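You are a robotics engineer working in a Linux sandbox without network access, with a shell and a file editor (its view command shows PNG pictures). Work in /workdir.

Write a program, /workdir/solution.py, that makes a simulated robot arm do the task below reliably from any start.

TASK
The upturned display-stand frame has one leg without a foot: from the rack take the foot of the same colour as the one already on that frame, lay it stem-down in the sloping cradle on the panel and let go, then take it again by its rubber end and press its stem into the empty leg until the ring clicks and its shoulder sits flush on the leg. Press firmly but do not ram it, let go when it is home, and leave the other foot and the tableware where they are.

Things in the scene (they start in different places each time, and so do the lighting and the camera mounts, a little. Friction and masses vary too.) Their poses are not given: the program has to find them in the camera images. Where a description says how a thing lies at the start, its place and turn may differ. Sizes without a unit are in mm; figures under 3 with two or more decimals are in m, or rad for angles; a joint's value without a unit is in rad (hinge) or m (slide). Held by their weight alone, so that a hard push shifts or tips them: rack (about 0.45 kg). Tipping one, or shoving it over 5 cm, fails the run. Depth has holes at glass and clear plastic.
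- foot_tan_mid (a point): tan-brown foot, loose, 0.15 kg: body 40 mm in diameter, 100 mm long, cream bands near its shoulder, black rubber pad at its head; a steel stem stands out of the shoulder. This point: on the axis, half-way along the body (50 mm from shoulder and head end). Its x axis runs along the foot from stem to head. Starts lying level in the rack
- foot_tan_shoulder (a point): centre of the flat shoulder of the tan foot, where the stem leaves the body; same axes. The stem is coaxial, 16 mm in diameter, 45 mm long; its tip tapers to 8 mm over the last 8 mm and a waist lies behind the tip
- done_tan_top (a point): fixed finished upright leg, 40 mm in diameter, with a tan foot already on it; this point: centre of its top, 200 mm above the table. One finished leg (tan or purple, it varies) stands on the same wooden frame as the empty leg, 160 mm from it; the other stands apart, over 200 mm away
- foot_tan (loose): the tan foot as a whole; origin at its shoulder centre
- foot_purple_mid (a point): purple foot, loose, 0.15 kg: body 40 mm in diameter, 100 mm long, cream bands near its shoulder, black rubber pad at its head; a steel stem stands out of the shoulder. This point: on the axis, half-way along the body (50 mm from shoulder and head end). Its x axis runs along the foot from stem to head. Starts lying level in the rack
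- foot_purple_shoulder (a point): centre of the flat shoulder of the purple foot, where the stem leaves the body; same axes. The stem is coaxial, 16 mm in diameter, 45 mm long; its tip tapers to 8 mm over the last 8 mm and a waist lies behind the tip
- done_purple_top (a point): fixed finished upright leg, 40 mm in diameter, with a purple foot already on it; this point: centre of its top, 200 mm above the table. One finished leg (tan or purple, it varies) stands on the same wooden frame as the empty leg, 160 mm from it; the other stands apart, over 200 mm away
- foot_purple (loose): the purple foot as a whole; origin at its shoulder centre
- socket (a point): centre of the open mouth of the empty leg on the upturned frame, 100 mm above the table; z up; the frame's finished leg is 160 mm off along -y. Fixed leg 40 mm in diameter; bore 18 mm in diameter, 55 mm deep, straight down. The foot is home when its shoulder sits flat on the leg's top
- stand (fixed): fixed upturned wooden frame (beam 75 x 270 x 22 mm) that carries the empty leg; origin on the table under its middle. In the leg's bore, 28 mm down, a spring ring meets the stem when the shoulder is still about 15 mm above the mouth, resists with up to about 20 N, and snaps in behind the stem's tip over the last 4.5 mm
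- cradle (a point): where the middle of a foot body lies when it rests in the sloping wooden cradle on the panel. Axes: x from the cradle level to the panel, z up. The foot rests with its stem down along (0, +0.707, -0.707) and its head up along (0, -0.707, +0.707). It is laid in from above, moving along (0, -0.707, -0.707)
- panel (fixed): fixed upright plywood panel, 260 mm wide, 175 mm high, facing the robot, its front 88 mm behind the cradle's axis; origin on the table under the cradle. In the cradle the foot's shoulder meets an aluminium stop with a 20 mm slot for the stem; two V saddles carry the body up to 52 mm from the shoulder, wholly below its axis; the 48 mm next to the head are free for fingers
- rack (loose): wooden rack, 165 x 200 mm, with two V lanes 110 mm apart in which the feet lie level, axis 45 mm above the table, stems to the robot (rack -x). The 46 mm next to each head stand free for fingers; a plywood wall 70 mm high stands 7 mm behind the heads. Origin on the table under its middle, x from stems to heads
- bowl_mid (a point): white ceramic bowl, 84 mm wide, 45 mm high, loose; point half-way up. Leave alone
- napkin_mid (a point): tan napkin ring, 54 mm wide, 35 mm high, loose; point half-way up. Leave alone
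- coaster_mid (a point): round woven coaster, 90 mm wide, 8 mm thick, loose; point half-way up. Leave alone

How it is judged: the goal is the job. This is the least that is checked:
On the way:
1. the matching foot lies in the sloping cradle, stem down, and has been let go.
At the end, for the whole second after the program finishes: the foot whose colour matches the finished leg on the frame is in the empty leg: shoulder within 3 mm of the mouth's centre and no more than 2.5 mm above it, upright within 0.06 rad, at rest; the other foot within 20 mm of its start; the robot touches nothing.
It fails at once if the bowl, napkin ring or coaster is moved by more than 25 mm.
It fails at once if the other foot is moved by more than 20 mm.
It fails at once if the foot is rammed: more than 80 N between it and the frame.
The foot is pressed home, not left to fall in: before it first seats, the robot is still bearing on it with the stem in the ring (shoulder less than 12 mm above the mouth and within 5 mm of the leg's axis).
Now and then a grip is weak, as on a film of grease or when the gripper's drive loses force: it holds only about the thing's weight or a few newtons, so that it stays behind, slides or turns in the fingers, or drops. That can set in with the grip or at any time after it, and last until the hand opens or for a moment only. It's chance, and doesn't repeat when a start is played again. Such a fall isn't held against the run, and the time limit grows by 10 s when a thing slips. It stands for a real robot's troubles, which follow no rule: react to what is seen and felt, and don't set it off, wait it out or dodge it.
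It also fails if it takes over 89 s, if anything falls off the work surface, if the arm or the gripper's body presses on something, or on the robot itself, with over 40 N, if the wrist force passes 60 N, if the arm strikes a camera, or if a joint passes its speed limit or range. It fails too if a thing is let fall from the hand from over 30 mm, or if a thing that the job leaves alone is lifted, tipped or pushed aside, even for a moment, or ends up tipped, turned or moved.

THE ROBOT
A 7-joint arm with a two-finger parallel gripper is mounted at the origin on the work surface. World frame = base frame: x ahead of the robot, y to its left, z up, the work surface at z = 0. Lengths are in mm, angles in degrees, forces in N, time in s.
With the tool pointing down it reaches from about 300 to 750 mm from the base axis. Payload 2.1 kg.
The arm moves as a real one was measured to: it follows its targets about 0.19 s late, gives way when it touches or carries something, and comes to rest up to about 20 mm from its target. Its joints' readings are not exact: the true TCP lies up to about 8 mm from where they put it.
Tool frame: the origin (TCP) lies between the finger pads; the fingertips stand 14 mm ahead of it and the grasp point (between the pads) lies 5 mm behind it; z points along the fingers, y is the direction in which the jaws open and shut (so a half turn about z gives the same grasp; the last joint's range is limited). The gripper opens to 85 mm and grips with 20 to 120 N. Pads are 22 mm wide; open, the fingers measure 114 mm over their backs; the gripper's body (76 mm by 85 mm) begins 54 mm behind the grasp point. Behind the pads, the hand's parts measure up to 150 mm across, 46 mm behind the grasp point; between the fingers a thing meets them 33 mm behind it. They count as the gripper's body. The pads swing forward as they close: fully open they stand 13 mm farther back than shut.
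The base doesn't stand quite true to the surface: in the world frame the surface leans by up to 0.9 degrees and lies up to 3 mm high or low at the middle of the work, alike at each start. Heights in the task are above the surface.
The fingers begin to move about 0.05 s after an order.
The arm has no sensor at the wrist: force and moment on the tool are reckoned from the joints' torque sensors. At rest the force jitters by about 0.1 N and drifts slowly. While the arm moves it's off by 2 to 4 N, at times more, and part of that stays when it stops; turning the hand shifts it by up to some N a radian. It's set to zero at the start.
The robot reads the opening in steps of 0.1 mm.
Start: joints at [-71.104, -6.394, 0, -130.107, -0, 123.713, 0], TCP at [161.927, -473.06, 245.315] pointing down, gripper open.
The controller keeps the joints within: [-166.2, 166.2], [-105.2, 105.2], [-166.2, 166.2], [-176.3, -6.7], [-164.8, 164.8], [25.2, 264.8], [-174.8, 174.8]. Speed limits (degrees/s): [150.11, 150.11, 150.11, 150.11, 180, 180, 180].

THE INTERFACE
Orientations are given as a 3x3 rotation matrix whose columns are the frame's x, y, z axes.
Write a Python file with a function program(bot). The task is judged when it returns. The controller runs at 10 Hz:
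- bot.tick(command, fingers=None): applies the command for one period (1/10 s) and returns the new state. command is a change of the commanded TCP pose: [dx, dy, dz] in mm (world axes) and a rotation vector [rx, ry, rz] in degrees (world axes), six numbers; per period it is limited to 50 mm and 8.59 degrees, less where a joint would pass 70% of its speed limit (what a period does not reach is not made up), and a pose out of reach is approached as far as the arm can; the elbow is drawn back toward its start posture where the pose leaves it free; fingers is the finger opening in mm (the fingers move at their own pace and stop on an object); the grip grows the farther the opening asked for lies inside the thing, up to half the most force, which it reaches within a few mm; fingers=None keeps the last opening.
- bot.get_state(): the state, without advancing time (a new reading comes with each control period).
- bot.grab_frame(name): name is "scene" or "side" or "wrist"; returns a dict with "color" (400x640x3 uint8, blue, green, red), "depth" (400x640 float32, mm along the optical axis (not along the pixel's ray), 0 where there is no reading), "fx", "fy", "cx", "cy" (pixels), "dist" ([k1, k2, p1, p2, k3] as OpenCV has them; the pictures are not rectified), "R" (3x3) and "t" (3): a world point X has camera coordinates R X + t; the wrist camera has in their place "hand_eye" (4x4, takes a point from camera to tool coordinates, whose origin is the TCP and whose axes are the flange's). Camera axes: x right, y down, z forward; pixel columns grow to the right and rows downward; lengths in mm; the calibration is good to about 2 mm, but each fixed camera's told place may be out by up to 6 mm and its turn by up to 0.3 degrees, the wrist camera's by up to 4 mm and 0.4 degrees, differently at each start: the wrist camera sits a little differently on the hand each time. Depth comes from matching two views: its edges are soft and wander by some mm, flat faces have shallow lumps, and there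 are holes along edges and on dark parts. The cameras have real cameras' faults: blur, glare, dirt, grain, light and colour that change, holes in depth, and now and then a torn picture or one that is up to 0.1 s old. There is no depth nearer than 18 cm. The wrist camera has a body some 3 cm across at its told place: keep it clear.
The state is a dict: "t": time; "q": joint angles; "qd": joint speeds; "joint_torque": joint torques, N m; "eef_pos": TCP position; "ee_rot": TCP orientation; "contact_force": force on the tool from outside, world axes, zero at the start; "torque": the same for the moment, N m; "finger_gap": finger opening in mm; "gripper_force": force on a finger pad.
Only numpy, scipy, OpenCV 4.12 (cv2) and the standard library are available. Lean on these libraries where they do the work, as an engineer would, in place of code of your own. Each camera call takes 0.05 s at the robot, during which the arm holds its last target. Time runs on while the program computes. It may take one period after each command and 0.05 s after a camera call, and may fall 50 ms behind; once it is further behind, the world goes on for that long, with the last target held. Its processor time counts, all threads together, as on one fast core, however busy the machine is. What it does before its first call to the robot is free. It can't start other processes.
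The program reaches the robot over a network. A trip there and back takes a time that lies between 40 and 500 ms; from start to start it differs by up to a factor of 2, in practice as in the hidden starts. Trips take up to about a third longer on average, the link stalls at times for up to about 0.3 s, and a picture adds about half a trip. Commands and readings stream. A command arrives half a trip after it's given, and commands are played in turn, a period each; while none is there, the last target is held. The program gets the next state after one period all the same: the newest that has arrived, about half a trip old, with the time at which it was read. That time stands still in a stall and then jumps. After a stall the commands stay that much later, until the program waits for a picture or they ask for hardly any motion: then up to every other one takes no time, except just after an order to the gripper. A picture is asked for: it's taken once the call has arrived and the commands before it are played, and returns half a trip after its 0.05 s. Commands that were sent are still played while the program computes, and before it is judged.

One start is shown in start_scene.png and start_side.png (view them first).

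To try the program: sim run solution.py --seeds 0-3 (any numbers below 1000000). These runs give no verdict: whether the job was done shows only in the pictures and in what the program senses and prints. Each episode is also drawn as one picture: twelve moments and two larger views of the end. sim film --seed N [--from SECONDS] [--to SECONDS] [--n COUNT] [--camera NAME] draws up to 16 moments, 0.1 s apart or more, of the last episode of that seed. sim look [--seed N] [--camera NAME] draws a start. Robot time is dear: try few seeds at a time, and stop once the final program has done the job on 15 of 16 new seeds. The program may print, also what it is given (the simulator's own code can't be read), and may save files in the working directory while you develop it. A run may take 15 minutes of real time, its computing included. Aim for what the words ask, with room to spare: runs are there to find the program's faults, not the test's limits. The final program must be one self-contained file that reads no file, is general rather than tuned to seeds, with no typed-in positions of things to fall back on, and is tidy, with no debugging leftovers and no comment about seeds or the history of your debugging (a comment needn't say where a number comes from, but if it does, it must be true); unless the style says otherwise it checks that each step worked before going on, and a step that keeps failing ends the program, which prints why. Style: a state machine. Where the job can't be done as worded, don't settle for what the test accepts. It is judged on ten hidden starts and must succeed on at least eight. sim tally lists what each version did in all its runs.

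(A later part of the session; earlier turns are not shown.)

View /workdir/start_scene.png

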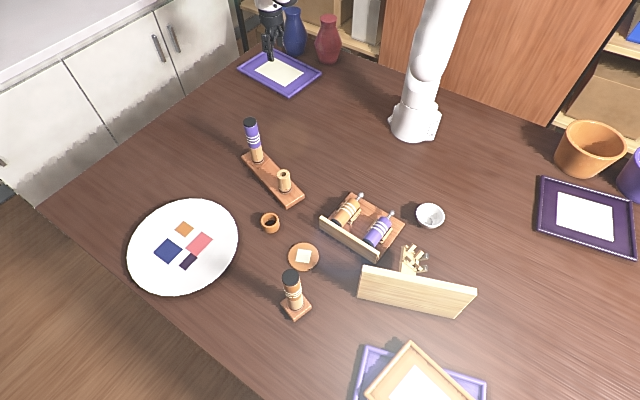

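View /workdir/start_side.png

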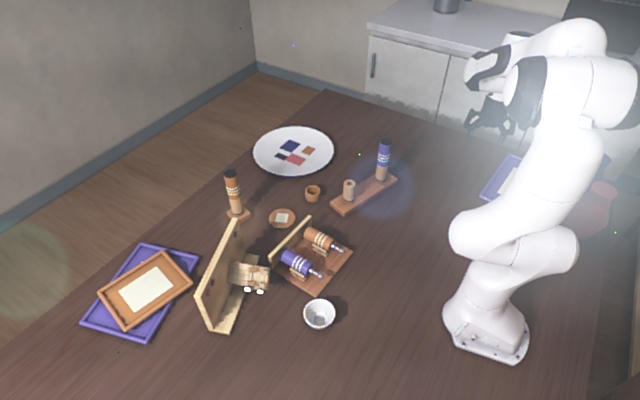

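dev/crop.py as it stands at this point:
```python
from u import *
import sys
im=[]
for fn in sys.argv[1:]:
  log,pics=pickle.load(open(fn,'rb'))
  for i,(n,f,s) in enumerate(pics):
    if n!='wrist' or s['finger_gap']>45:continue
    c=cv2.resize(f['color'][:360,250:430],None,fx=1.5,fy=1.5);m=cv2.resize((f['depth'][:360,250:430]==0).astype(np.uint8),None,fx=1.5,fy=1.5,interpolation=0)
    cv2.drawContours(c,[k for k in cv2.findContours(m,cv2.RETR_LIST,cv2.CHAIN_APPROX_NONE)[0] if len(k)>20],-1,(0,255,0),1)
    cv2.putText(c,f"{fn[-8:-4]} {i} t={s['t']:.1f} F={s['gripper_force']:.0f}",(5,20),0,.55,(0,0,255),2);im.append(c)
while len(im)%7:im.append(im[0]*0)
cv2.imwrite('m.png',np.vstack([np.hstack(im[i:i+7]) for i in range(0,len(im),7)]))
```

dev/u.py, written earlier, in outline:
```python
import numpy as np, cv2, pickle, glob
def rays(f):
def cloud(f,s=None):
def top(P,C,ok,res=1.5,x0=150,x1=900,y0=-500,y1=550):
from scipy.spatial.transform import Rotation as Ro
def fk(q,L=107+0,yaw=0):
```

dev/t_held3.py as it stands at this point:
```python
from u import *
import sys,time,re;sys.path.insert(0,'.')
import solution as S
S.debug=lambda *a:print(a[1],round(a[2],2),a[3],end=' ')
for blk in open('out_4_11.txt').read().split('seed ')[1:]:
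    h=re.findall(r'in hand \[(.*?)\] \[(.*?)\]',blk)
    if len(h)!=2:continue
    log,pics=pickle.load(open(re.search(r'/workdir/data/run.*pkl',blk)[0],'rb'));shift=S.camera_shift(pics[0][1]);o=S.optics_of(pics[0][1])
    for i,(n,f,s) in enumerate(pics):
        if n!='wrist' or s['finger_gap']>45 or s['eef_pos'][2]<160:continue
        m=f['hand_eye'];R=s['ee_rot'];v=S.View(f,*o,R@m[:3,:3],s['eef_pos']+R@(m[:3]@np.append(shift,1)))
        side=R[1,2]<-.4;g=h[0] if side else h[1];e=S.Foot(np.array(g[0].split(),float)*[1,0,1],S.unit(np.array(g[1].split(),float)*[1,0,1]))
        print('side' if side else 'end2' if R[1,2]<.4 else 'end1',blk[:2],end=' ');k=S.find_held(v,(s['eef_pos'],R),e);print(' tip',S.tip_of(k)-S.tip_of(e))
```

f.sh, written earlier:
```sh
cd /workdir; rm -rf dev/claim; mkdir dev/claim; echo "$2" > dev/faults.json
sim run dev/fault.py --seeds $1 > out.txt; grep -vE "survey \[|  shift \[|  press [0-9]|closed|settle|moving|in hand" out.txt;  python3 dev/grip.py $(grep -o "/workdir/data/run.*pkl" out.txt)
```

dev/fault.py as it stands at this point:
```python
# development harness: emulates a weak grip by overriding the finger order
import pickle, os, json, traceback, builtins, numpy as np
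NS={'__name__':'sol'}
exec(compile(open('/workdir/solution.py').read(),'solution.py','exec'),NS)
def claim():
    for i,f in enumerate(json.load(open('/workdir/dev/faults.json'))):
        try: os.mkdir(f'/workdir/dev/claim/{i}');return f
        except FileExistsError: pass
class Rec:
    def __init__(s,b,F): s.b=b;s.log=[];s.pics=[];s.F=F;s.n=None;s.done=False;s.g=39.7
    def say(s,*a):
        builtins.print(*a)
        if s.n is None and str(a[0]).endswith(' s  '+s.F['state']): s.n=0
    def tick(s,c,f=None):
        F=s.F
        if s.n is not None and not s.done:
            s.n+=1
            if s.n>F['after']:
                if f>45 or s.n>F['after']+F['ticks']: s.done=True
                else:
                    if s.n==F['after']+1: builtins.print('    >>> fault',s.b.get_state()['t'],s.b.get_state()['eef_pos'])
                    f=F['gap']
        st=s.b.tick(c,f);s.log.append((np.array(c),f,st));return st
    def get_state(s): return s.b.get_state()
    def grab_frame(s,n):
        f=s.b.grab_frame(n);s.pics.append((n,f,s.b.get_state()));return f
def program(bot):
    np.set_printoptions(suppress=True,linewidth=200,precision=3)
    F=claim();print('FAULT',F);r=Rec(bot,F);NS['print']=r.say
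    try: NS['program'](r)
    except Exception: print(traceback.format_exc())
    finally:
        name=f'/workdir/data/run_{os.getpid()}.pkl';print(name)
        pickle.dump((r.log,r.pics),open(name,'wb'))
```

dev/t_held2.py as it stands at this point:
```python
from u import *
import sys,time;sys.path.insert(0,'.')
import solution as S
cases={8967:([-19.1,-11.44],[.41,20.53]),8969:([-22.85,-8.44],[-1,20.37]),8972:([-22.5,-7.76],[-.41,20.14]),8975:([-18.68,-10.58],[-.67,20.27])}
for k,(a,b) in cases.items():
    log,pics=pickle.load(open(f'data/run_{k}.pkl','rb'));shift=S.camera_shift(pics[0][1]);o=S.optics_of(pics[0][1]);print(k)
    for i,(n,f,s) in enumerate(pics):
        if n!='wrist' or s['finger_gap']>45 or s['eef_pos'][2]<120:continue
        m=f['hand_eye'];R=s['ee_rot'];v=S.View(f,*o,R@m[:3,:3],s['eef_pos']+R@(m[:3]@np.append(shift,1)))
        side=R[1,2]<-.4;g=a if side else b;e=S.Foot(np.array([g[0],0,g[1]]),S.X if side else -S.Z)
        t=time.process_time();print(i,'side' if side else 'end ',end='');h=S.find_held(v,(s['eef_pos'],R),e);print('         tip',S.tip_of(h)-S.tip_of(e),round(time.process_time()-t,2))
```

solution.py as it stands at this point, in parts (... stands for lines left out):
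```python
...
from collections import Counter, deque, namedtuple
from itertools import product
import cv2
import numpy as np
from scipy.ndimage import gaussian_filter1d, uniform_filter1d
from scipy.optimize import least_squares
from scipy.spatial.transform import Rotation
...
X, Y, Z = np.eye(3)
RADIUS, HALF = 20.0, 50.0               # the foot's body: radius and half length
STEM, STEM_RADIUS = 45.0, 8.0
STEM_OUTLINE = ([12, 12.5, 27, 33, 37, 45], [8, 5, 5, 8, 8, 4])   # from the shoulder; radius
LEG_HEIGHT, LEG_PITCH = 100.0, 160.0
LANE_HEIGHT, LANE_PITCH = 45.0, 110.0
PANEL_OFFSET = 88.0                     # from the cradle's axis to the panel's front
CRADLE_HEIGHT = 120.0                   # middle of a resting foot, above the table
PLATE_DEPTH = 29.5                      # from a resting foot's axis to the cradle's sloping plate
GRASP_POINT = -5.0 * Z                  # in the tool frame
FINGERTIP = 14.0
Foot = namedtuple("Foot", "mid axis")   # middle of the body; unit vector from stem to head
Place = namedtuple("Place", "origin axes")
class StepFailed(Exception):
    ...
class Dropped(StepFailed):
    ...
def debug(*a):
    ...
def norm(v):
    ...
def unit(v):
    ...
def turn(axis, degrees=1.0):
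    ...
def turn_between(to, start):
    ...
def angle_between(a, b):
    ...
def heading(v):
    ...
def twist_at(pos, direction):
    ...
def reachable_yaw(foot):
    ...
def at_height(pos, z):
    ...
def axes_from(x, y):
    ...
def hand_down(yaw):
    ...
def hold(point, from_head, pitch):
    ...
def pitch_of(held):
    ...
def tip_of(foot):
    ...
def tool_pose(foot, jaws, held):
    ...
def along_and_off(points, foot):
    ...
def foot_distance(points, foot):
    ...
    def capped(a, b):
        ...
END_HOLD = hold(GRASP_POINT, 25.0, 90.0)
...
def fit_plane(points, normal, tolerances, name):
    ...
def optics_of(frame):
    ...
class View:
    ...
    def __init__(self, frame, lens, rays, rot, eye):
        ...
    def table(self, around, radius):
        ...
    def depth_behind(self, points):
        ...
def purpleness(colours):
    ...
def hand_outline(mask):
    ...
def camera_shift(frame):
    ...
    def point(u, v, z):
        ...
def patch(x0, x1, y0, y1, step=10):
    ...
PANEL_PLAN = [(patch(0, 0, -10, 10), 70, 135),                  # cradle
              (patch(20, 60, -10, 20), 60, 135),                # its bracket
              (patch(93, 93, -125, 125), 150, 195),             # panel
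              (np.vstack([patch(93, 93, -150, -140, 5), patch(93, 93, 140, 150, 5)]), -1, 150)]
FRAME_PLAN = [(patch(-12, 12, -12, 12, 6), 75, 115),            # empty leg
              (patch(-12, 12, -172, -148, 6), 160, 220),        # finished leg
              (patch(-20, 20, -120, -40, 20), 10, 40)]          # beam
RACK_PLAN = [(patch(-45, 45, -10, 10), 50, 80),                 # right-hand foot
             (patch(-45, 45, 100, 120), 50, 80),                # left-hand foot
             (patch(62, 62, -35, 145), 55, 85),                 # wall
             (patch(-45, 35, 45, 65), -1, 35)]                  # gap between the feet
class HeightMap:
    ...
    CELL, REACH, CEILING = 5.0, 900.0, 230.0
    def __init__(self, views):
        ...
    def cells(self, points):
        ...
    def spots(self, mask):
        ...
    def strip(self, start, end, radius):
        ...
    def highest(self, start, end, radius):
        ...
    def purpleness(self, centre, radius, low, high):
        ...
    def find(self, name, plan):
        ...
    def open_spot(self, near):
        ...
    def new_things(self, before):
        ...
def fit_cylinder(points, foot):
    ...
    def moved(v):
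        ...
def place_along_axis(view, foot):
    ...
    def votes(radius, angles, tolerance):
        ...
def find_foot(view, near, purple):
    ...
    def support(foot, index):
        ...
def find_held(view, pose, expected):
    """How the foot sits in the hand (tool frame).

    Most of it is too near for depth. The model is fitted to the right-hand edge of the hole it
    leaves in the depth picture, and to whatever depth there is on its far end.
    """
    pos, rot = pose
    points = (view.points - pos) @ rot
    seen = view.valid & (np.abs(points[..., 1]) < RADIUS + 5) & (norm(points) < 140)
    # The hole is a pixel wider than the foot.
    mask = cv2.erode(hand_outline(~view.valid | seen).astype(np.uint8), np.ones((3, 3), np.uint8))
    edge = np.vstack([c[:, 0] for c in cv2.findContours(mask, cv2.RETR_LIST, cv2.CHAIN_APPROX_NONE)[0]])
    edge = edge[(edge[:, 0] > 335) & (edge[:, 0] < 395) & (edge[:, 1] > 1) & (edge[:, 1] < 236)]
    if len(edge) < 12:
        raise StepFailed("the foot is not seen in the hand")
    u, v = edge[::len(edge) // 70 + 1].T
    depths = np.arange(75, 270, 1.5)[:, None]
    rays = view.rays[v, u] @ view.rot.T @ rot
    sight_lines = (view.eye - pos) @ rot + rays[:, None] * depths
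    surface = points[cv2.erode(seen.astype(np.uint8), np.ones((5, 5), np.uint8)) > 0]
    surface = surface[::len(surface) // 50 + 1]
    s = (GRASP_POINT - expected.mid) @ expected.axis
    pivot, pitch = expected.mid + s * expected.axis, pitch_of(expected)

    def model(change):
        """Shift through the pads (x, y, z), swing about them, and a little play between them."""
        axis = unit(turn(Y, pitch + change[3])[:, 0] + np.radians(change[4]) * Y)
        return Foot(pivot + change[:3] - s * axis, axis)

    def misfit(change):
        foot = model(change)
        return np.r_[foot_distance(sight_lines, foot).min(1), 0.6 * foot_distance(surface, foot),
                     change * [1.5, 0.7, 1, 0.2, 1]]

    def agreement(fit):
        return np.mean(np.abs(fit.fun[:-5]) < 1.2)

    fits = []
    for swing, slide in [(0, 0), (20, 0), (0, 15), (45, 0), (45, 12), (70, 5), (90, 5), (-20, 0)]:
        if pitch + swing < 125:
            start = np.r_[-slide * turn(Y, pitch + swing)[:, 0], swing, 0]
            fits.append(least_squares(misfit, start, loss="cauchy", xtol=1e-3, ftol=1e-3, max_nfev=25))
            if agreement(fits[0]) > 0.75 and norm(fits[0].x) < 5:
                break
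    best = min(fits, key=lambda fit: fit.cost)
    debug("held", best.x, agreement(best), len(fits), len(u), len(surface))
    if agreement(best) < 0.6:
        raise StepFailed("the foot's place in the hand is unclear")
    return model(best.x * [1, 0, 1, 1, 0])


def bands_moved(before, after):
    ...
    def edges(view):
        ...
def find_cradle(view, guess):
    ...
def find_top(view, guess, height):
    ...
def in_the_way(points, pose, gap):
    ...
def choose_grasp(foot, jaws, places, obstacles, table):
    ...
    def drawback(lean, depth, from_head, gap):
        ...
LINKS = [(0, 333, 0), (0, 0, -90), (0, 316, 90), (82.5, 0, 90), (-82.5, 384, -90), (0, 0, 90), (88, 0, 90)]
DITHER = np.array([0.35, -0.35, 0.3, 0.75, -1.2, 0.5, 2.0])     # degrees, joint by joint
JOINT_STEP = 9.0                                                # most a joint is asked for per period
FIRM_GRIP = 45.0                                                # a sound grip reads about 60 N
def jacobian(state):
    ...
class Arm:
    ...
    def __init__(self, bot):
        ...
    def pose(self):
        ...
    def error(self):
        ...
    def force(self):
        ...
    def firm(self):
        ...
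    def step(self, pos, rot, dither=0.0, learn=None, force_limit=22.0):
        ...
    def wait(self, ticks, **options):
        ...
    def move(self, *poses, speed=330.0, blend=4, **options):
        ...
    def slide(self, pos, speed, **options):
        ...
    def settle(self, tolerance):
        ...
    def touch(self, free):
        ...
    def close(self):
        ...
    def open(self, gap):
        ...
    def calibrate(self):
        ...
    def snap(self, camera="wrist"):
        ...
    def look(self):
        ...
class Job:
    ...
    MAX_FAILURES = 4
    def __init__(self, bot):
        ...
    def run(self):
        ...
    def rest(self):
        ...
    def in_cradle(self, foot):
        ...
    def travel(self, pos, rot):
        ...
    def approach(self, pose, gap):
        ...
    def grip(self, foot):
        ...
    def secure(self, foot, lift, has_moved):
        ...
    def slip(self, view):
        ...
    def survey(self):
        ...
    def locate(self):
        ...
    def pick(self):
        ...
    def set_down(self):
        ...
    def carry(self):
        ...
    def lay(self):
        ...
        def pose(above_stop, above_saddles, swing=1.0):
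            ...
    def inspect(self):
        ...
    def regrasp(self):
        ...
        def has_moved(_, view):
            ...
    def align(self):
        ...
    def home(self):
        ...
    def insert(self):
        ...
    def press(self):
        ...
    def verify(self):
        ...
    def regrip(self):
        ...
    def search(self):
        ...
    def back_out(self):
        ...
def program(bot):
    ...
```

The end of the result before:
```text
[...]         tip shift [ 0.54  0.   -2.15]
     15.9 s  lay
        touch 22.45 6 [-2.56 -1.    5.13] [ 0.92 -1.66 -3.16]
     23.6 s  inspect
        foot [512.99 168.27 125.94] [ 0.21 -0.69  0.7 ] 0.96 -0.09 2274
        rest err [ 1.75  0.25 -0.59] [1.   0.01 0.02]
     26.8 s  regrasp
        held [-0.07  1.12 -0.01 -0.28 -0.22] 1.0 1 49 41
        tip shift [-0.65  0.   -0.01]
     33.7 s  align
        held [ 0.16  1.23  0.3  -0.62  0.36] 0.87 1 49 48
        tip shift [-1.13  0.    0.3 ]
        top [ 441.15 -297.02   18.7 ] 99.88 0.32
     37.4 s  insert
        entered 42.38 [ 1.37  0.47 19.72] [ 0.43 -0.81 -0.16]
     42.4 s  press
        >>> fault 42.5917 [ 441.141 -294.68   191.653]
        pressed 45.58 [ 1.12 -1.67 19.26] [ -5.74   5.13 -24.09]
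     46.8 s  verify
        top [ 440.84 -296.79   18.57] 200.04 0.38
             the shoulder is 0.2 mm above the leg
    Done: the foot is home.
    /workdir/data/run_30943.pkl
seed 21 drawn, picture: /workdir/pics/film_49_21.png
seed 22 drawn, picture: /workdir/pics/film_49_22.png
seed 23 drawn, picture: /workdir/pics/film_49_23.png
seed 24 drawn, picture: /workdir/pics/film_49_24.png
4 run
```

```bash
cd /workdir; python3 dev/crop.py data/run_30940.pkl data/run_30945.pkl; sim film --seed 22 --from 17.8 --to 21 --n 12 --camera wrist; sim film --seed 23 --from 11.8 --to 16 --n 12 --camera side
```

View /workdir/m.png

```text
picture: /workdir/pics/part_2_22.png
picture: /workdir/pics/part_3_23.png
```

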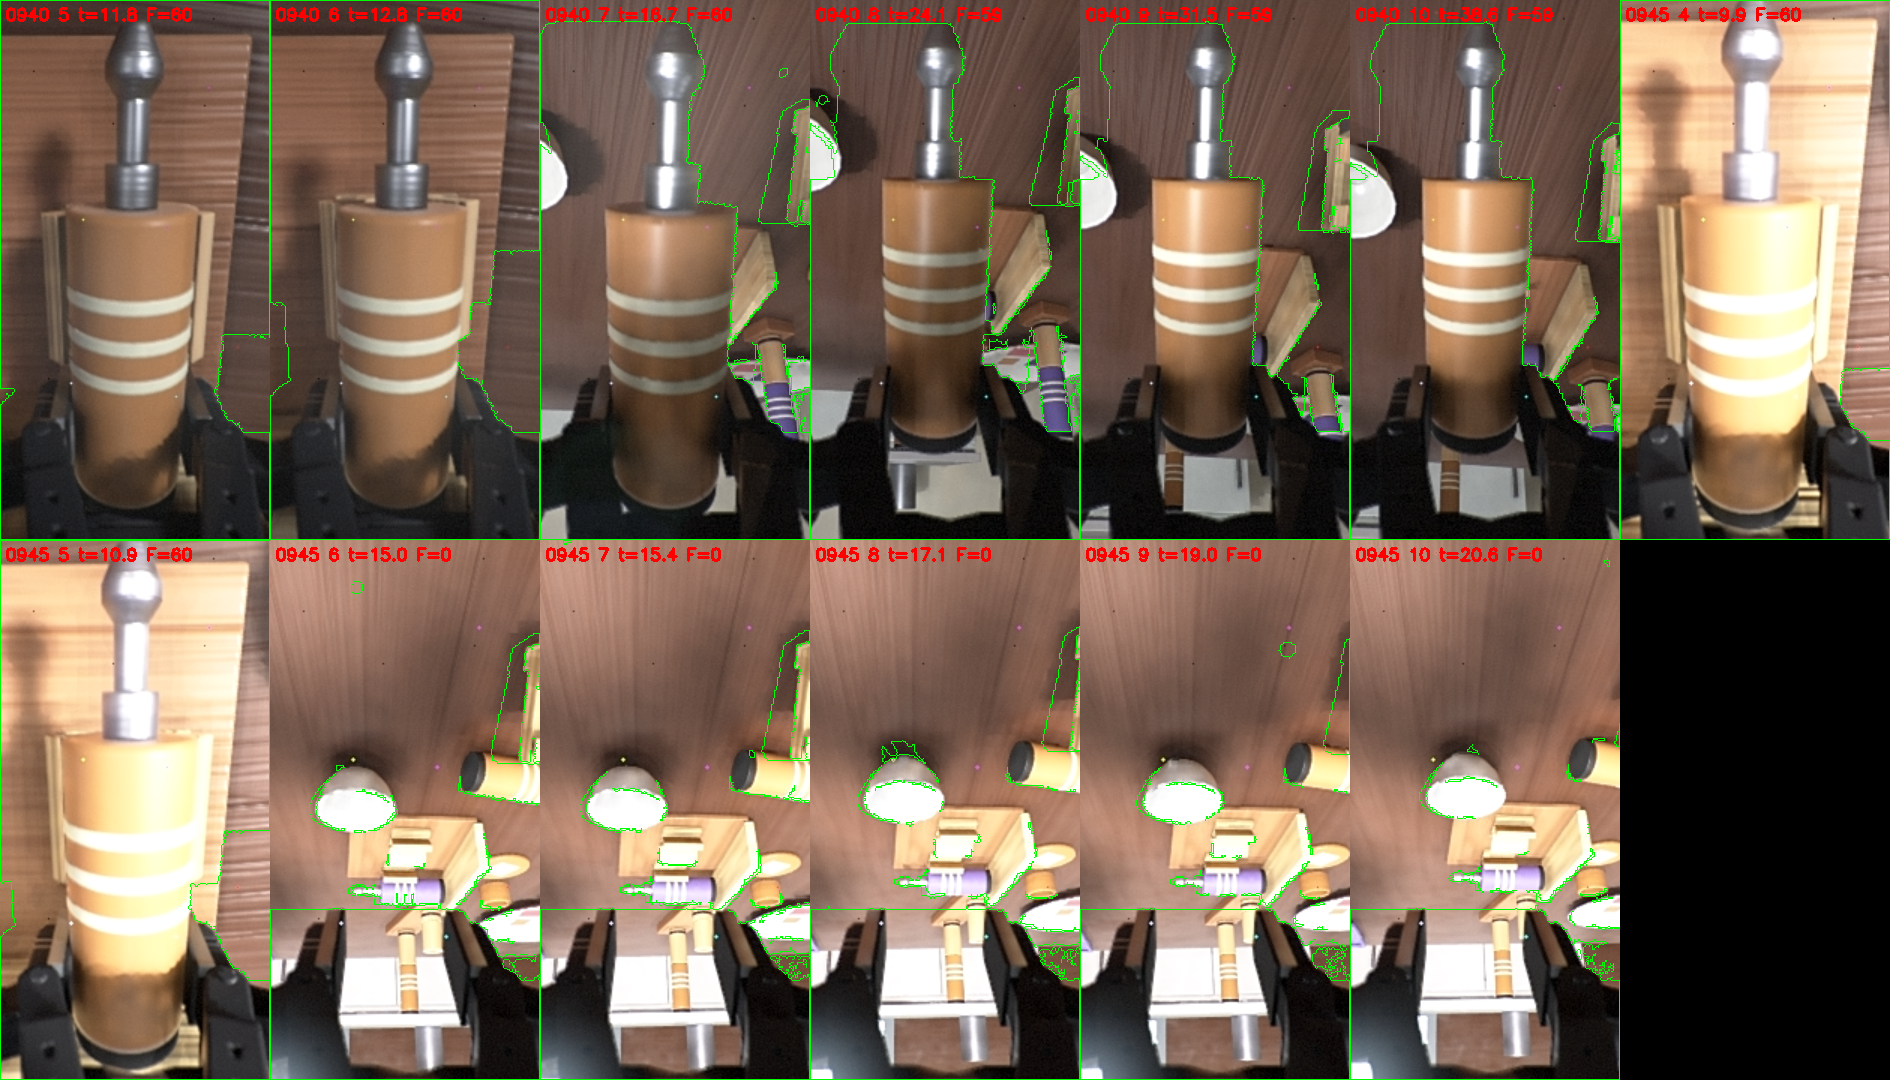

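```bash
cd /workdir; python3 - <<'E'
s=open('solution.py').read()
def between(a,b,new):
    global s
    i=s.index(a);j=s.index(b,i)
    s=s[:i]+new+s[j:]
between("    fits = []\n","    best = min(fits",'''    limits = np.array([40, 1.6, 40, 130, 2.5])
    fits = []
    for swing, slide, sink in [(0, 0, 0), (0, 15, 0), (5, 8, 15), (20, 0, 0), (25, 8, 12), (45, 0, 0),
                               (45, 15, 5), (70, 5, 5), (90, 10, 0), (-20, 0, 0)]:
        if pitch + swing < 125:
            start = np.r_[sink * Z - slide * turn(Y, pitch + swing)[:, 0], swing, 0]
            fits.append(least_squares(misfit, start, bounds=(-limits, limits), method="dogbox", loss="cauchy",
                                      xtol=1e-3, ftol=1e-3, max_nfev=25))
            if agreement(fits[0]) > 0.75 and norm(fits[0].x) < 5:
                break
''')
open('solution.py','w').write(s)
s=open('dev/fault.py').read()
s=s.replace("if f>45 or s.n>F['after']+F['ticks']: s.done=True","if f>45 or s.n>F['after']+F['ticks'] or (F['gap']<40 and all(l[2]['gripper_force']==0 for l in s.log[-3:])): s.done=True")
open('dev/fault.py','w').write(s)
E
cat > dev/t_held4.py <<'E'
from u import *
import sys,time;sys.path.insert(0,'.')
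import solution as S
S.debug=lambda *a:print(a[1],round(a[2],2),a[3],end=' ')
for k,idx,e in((30940,(7,8,9,10),S.hold(-9*S.Z,30,0)),(25435,(6,7),S.hold(-10*S.Z,30,0)),(8975,(9,10,12,13,15),S.hold(S.GRASP_POINT,25,90)),(8969,(14,15),S.hold(S.GRASP_POINT-S.X,25,90))):
    log,pics=pickle.load(open(f'data/run_{k}.pkl','rb'));shift=S.camera_shift(pics[0][1]);o=S.optics_of(pics[0][1])
    for i in idx:
        n,f,s=pics[i];m=f['hand_eye'];R=s['ee_rot'];v=S.View(f,*o,R@m[:3,:3],s['eef_pos']+R@(m[:3]@np.append(shift,1)))
        t=time.process_time();print(k,i,end=' ');h=S.find_held(v,(s['eef_pos'],R),e);print('tip',S.tip_of(h)-S.tip_of(e),round(time.process_time()-t,2))
E
export OMP_NUM_THREADS=1; python3 dev/t_held4.py;  python3 dev/t_held3.py | sort
```

```text
30940 7 [-0.27  0.87 -0.13 -0.85 -0.32] 1.0 1 tip [-0.26  0.   -1.84] 0.64
30940 8 [-7.06  1.49 22.32 -0.34 -0.07] 0.93 10 tip [-7.06  0.   21.64] 0.59
30940 9 [-7.68  1.52 23.06  0.58  0.12] 0.98 10 tip [-7.68  0.   24.21] 0.56
30940 10 [-7.03  1.39 24.1  -1.06 -0.03] 1.0 10 tip [-7.01  0.   21.98] 0.65
25435 6 [ 0.04  0.63  7.19 57.13  0.41] 1.0 10 tip [ 52.62   0.   103.77] 0.46
25435 7 [ 0.81  1.6  -2.14 52.84 -0.36] 0.92 10 tip [46.35  0.   89.51] 0.44
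8975 9 [ 0.07  0.91 -0.07  3.57 -0.36] 1.0 1 tip [ 7.55  0.   -0.31] 0.04
8975 10 [-0.16  0.81 -0.21  3.92 -0.2 ] 1.0 1 tip [ 8.05  0.   -0.49] 0.04
8975 12 [-0.05  0.32 -0.1  14.72 -1.65] 1.0 6 tip [30.45  0.   -4.04] 0.12
8975 13 [ 0.    0.74 -0.14 15.35 -0.48] 1.0 6 tip [31.78  0.   -4.43] 0.16
8975 15 [-0.12  0.41  0.5  -1.75 -0.37] 1.0 1 tip [-3.79  0.    0.45] 0.04
8969 14 [-0.19  0.07  0.06  3.77 -0.84] 1.0 1 tip [ 7.7  0.  -0.2] 0.05
8969 15 [ 0.36  0.97  0.27  2.75 -0.06] 0.86 1 tip [6.11 0.   0.13] 0.03
end1 9: [ 0.1   0.87  0.55 -0.34 -0.  ] 1.0 1  tip [-0.61  0.    0.55]
end2 10 [-0.07 -0.26 -0.16 -1.07 -0.83] 0.77 1  tip [-2.31  0.   -0.18]
end2 11 [-0.25 -0.39  0.47 -1.96 -0.51] 0.87 1  tip [-4.36  0.    0.44]
end2 4: [ 0.35  1.04  0.64 -0.91  0.36] 0.8 1  tip [-1.55  0.    0.64]
end2 5: [ 0.31  0.73  0.17 -1.05  0.17] 0.96 1  tip [-1.9   0.    0.17]
end2 7: [ 0.18  0.83  1.17 -2.64  0.08] 0.85 1  tip [-5.36  0.    1.09]
end2 8: [-0.07  0.01 -0.26 -1.27 -0.86] 0.82 1  tip [-2.72  0.   -0.27]
end2 9: [ 0.33  0.7   1.08 -0.64 -0.1 ] 0.78 1  tip [-1.02  0.    1.07]
side 10 [ 0.76  0.18 -0.37 -1.59  1.18] 0.98 1  tip [ 0.81  0.   -3.53]
side 10 [ 0.94  0.27 -0.09 -2.2   1.17] 1.0 1  tip [ 1.03  0.   -4.45]
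side 11 [ 0.55  0.19 -0.25 -0.6   0.85] 0.97 1  tip [ 0.56  0.   -1.45]
side 11 [ 0.72  0.23 -0.19 -1.44  0.74] 0.96 1  tip [ 0.75  0.   -3.06]
side 4: [ 0.33  0.75 -0.06 -1.75  1.54] 1.0 1  tip [ 0.38  0.   -3.54]
side 5: [ 0.2   0.16 -0.14 -0.67  1.28] 0.98 1  tip [ 0.21  0.   -1.48]
side 7: [ 0.87  0.54 -0.38 -0.86 -0.52] 0.99 1  tip [ 0.9   0.   -2.15]
side 8: [ 1.61  0.79 -0.23 -0.17 -0.77] 0.98 1  tip [ 1.62  0.   -0.57]
side 8: [ 1.94  0.86 -0.11 -0.91 -0.77] 1.0 1  tip [ 1.97  0.   -1.98]
side 9: [ 1.77  0.63  0.01 -1.5   1.28] 1.0 1  tip [ 1.8   0.   -2.96]
side 9: [ 1.89  0.83  0.1  -2.09  1.36] 1.0 1  tip [ 1.97  0.   -4.04]
```

```bash
cd /workdir; python3 - <<'E'
s=open('solution.py').read()
def between(a,b,new):
    global s
    i=s.index(a);j=s.index(b,i)
    s=s[:i]+new+s[j:]
between("    limits = np.array([40","    debug(\"held\"",'''    def fit_from(start):
        limits = np.array([40, 1.6, 40, 130, 2.5])
        return least_squares(misfit, np.clip(start, -limits, limits), bounds=(-limits, limits),
                             method="dogbox", loss="cauchy", xtol=1e-3, ftol=1e-3, max_nfev=25)

    best = fit_from(np.zeros(5))
    if agreement(best) < 0.75 or norm(best.x) > 5:
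        slips = [(0, 15, 0), (5, 8, 15), (20, 0, 0), (25, 8, 12), (45, 0, 0), (60, 10, 5), (90, 10, 0), (-20, 0, 0)]
        fits = [fit_from(np.r_[sink * Z - slide * turn(Y, pitch + swing)[:, 0], swing, 0])
                for swing, slide, sink in slips if pitch + swing < 125]
        best = min(best, *fits, key=lambda fit: fit.cost)
        # Distance from the camera is the least sure, so try nearer and farther as well.
        fits = [fit_from(best.x + [0, 0, sink, 0, 0]) for sink in (-7, 7)]
        best = min(best, *fits, key=lambda fit: fit.cost)
''')
s=s.replace('agreement(best), len(fits), len(u)','agreement(best), 0, len(u)')
open('solution.py','w').write(s)
E
OMP_NUM_THREADS=1 python3 dev/t_held4.py | head -6
bash dev/f.sh 25-28 '[{"state":"carry","after":8,"ticks":999,"gap":39.9},{"state":"lay","after":24,"ticks":8,"gap":48},{"state":"align","after":1,"ticks":8,"gap":48},{"state":"insert","after":18,"ticks":8,"gap":48}]'
```

```text
30940 7 [-0.27  0.87 -0.13 -0.85 -0.32] 1.0 0 tip [-0.26  0.   -1.84] 0.08
30940 8 [-7.09  1.49 22.27 -0.33 -0.06] 0.93 0 tip [-7.08  0.   21.62] 0.71
30940 9 [-7.68  1.52 23.06  0.58  0.12] 0.98 0 tip [-7.68  0.   24.21] 0.6
30940 10 [-7.03  1.39 24.1  -1.06 -0.03] 1.0 0 tip [-7.01  0.   21.98] 0.65
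25435 6 [ 0.05  0.63  7.19 57.12  0.41] 1.0 0 tip [ 52.62   0.   103.77] 0.65
25435 7 [ 0.17  0.9   7.62 56.69  0.63] 0.99 0 tip [ 52.01   0.   103.73] 0.49
seed 25: ran (44.13 s, 1.27 s of it while the program computed)
  peaks (forces smoothed over 0.04 s; joint_speed as a share of its limit): {'wrist_N': 25.14, 'joint_speed': 0.6}
  printed:
    FAULT {'state': 'carry', 'after': 8, 'ticks': 999, 'gap': 39.9}
      0.0 s  survey
      1.1 s  locate
        foot [521.13  18.75  48.54] [ 1.    0.01 -0.01] 0.95 -0.18 4037
      4.7 s  pick
        grasp (0, 10, 30, 66) 0
        bands 0.99 0.99 -1
     10.5 s  carry
        >>> fault 11.2667 [546.425  17.259 119.879]
        cradle [476.18 289.57   5.43] 0.92 2059 14.54
        held [ 1.23 -0.06 -0.36 -1.24  1.93] 0.98 0 64 0
        tip shift [ 1.25 -0.   -2.8 ]
     14.4 s  lay
        touch 19.34 6 [-3.32 -0.03  1.49] [ 3.23  1.42 -2.93]
     20.3 s  inspect
        foot [476.48 289.37 126.85] [ 0.18 -0.7   0.69] 0.95 -0.19 2385
        rest err [ 1.72  1.3  -0.28] [1.   0.01 0.02]
     23.2 s  regrasp
        held [-0.05  0.11  0.67 -0.67 -0.13] 0.99 0 44 48
        tip shift [-1.47  0.    0.67]
     28.3 s  align
        held [ 0.27  0.93  1.29 -1.45  0.98] 0.89 0 47 49
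        tip shift [-2.78  0.    1.27]
        top [ 489.58 -337.02   18.84] 100.11 0.27
     32.3 s  insert
        entered 37.08 [ 0.98 -0.88 21.21] [ 0.23  0.73 -1.79]
     37.1 s  press
        pressed 39.46 [-0.16  0.81 -1.87] [ -1.71   5.27 -24.42]
     40.6 s  verify
        top [ 489.14 -337.23   18.73] 200.45 0.29
             the shoulder is 0.3 mm above the leg
    Done: the foot is home.
    /workdir/data/run_4918.pkl
seed 26: ran (54.82 s, 2.5 s of it while the program computed)
  peaks (forces smoothed over 0.04 s; joint_speed as a share of its limit): {'wrist_N': 10.49, 'joint_speed': 0.54}
  printed:
    FAULT {'state': 'align', 'after': 1, 'ticks': 8, 'gap': 48}
      0.0 s  survey
      1.7 s  locate
        foot [587.46 110.5   48.74] [ 0.99 -0.13  0.  ] 0.95 -0.13 3290
      5.6 s  pick
        grasp (0, 10, 30, 66) 6
        bands 1.0 1.0 -1
     11.4 s  carry
        cradle [540.96 388.59   9.65] 2.14 2130 3.7
        held [ 0.76  0.48 -0.28 -1.23 -0.45] 1.0 0 63 0
        tip shift [ 0.8   0.   -2.78]
     15.4 s  lay
        touch 19.92 5 [0.63 0.58 3.69] [ 1.6  -2.81 -4.15]
     21.0 s  inspect
        foot [541.46 389.81 127.3 ] [ 0.05 -0.71  0.71] 0.97 -0.15 2417
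        rest err [-0.61 -0.21  2.7 ] [1.   0.   0.01]
     24.1 s  regrasp
        held [-0.49  0.54 -0.47 -1.56 -0.39] 0.99 0 43 49
        tip shift [-3.73  0.   -0.48]
     30.4 s  align
        >>> fault 30.625 [544.741 393.183 157.448]
             align failed: the foot slipped out of the fingers
     31.9 s  back_out
     32.5 s  search
        lumps [[655.   125.    49.72]]
        foot [724.75  88.67  85.07] [ 0.07 -0.05 -1.  ] 0.57 -0.13 125
     35.1 s  locate
        foot [640.24  38.87  55.72] [ 0.15  0.99 -0.01] 0.09 -0.12 286
        foot [724.21  87.02 117.11] [-0.01  0.01  1.  ] 0.26 -0.03 154
        foot [723.79  86.4  126.18] [ 0.01 -0.02 -1.  ] 0.27 -0.02 107
             locate failed: the foot is not where it was expected
     38.2 s  back_out
     38.2 s  search
        lumps [[ 657.08  122.92   50.39]
     [ 592.5  -425.     20.  ]
     [ 570.    -15.     42.28]]
        foot [636.85  28.78  55.57] [-0.26 -0.97 -0.01] 0.02 -0.12 225
        foot [640.61  14.84  56.48] [-0.13 -0.99  0.01] -0.0 -0.12 432
        foot [640.83  15.27  56.5 ] [-0.13 -0.99  0.01] -0.0 -0.12 437
        foot [ 563.24 -299.31   13.51] [ 0.31 -0.95  0.  ] 0.71 -0.13 193
     40.8 s  locate
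        foot [ 517.95 -287.35    6.08] [-0.03  1.   -0.  ] 0.98 -0.08 1030
             locate failed: the foot has moved
     44.2 s  back_out
     44.2 s  locate
        foot [ 518.3  -294.08    5.61] [ 0.16 -0.99  0.01] 0.99 -0.12 2069
             locate failed: the foot has moved
     48.6 s  back_out
     48.6 s  locate
        foot [ 564.2  -280.23    5.25] [ 0.12 -0.99  0.  ] 0.91 -0.09 1021
             locate failed: the foot has moved
    Stopped: locate keeps failing (the foot has moved).
    /workdir/data/run_4920.pkl
seed 27: ran (82.97 s, 1.71 s of it while the program computed)
  peaks (forces smoothed over 0.04 s; joint_speed as a share of its limit): {'wrist_N': 34.48, 'joint_speed': 0.55}
  printed:
    FAULT {'state': 'insert', 'after': 18, 'ticks': 8, 'gap': 48}
      0.0 s  survey
      1.5 s  locate
        foot [550.86 186.83  48.13] [ 1.   -0.07 -0.01] 0.95 -0.09 4079
      5.6 s  pick
        grasp (0, 10, 30, 66) 1
             the grip did not hold
        bands 0.99 0.99 -1
     15.1 s  carry
        cradle [547.92 374.48   8.59] 2.83 2021 14.47
        held [-3.01  0.19 -0.21 -2.7   0.83] 1.0 0 59 0
        tip shift [-2.92  0.   -5.58]
     18.7 s  lay
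        touch 23.59 6 [-4.5  -0.43  2.83] [ 2.31  1.08 -4.06]
     24.7 s  inspect
        foot [548.95 376.36 127.02] [ 0.16 -0.7   0.7 ] 0.96 -0.13 2297
        rest err [-0.07 -0.91  2.15] [1.   0.02 0.02]
     27.4 s  regrasp
        held [ 0.05  0.76  1.07 -1.33  0.04] 0.99 0 54 49
        tip shift [-2.75  0.    1.05]
     33.2 s  align
        held [ 0.25  0.71 -0.18  1.5   0.23] 0.85 0 49 47
        tip shift [ 3.39  0.   -0.23]
             the foot has shifted in the fingers
        top [ 541.5  -154.34   18.67] 99.59 0.39
     36.9 s  insert
        >>> fault 38.6833 [ 546.151 -155.124  223.035]
             insert failed: the foot slipped out of the fingers
     40.1 s  back_out
     41.0 s  search
        lumps [[ 532.68 -139.8   190.16]]
     43.3 s  verify
        top [ 517.86 -147.1    17.79] 213.01 0.54
             the shoulder is 13.4 mm above the leg
             verify failed: the foot is not home
     45.1 s  back_out
     45.1 s  regrip
     50.1 s  press
        pressed 53.87 [-10.72  18.94 -10.94] [ -3.03   9.49 -30.09]
     55.0 s  verify
        top [ 518.5  -143.76   18.42] 212.94 0.53
             the shoulder is 13.4 mm above the leg
             verify failed: the foot is not home
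     57.1 s  back_out
     57.1 s  regrip
     62.4 s  press
        pressed 65.89 [-14.39  14.38 -10.88] [ -3.67   7.36 -30.77]
     67.1 s  verify
        top [ 518.2  -142.81   18.44] 212.8 0.53
             the shoulder is 13.2 mm above the leg
             verify failed: the foot is not home
     69.2 s  back_out
     69.2 s  regrip
     74.5 s  press
        pressed 78.29 [-15.27   8.97  -9.15] [ -5.06   5.93 -30.2 ]
     79.5 s  verify
        top [ 518.03 -143.11   18.56] 212.73 0.5
             the shoulder is 13.1 mm above the leg
             verify failed: the foot is not home
    Stopped: verify keeps failing (the foot is not home).
    /workdir/data/run_4925.pkl
seed 28: ran (82.68 s, 2.08 s of it while the program computed)
  peaks (forces smoothed over 0.04 s; joint_speed as a share of its limit): {'wrist_N': 26.15, 'joint_speed': 0.71}
  printed:
    FAULT {'state': 'lay', 'after': 24, 'ticks': 8, 'gap': 48}
      0.0 s  survey
      1.2 s  locate
        foot [ 560.06 -106.52   49.72] [ 1.   -0.08 -0.01] 0.95 -0.04 4161
      5.1 s  pick
        grasp (0, 10, 30, 66) 6
        bands 0.99 0.99 -1
     10.6 s  carry
        cradle [543.24 270.42   8.04] -0.5 2079 17.35
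        held [ 2.24  1.05 -0.13 -1.23 -0.3 ] 1.0 0 65 0
        tip shift [ 2.29  0.   -2.66]
     14.3 s  lay
        >>> fault 16.75 [546.444 264.311 159.569]
             lay failed: the foot slipped out of the fingers
     18.1 s  back_out
     19.2 s  search
        lumps [[529.63 415.86  20.  ]]
        foot [526.55 405.22  28.34] [ 0.36 -0.93 -0.02] 0.95 -0.12 2586
     22.2 s  locate
        foot [529.43 404.61  28.27] [ 0.36 -0.93 -0.01] 0.94 -0.07 2801
     24.4 s  pick
        grasp (0, -2, 72, 66) 312
        grasp (0, -2, 72, 52) 298
        grasp (0, -2, 88, 66) 201
     30.8 s  set_down
        touch 36.04 4 [ 1.79 -0.03  1.56] [-1.36  1.48  0.25]
     37.0 s  locate
        foot [400.18 409.7   28.45] [ 0.71  0.71 -0.  ] 0.94 -0.12 3786
     39.0 s  pick
        grasp (0, -2, 30, 66) 60
        bands 0.99 0.99 0
     46.0 s  carry
        held [ 2.5   1.08  0.14 -1.5   0.75] 0.98 0 62 0
        tip shift [ 2.54  0.   -2.87]
     49.8 s  lay
        touch 56.04 6 [-2.1  -0.35  4.48] [ 0.72 -2.68 -4.61]
     57.2 s  inspect
        foot [544.06 269.04 127.5 ] [ 0.2  -0.69  0.7 ] 0.98 -0.13 2230
        rest err [0.51 0.34 1.27] [1.   0.01 0.02]
     60.2 s  regrasp
        held [-0.    0.81  0.16 -0.31 -0.26] 1.0 0 47 47
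        tip shift [-0.65  0.    0.16]
     67.0 s  align
        held [ 0.24  0.79  0.6  -0.71  0.53] 0.81 0 46 48
        tip shift [-1.26  0.    0.6 ]
        top [ 595.85 -253.54   18.63] 98.3 0.37
     70.8 s  insert
        entered 75.24 [ 0.64 -1.22 19.12] [ 1.5  -0.27  0.44]
     75.2 s  press
        pressed 77.92 [ 0.39  0.9  -0.93] [ -3.5    2.42 -23.9 ]
     79.0 s  verify
        top [ 595.02 -254.09   18.46] 198.67 0.4
             the shoulder is 0.4 mm above the leg
    Done: the foot is home.
    /workdir/data/run_4922.pkl
seed 25 drawn, picture: /workdir/pics/film_53_25.png
seed 26 drawn, picture: /workdir/pics/film_53_26.png
seed 27 drawn, picture: /workdir/pics/film_53_27.png
seed 28 drawn, picture: /workdir/pics/film_53_28.png
4 run
```

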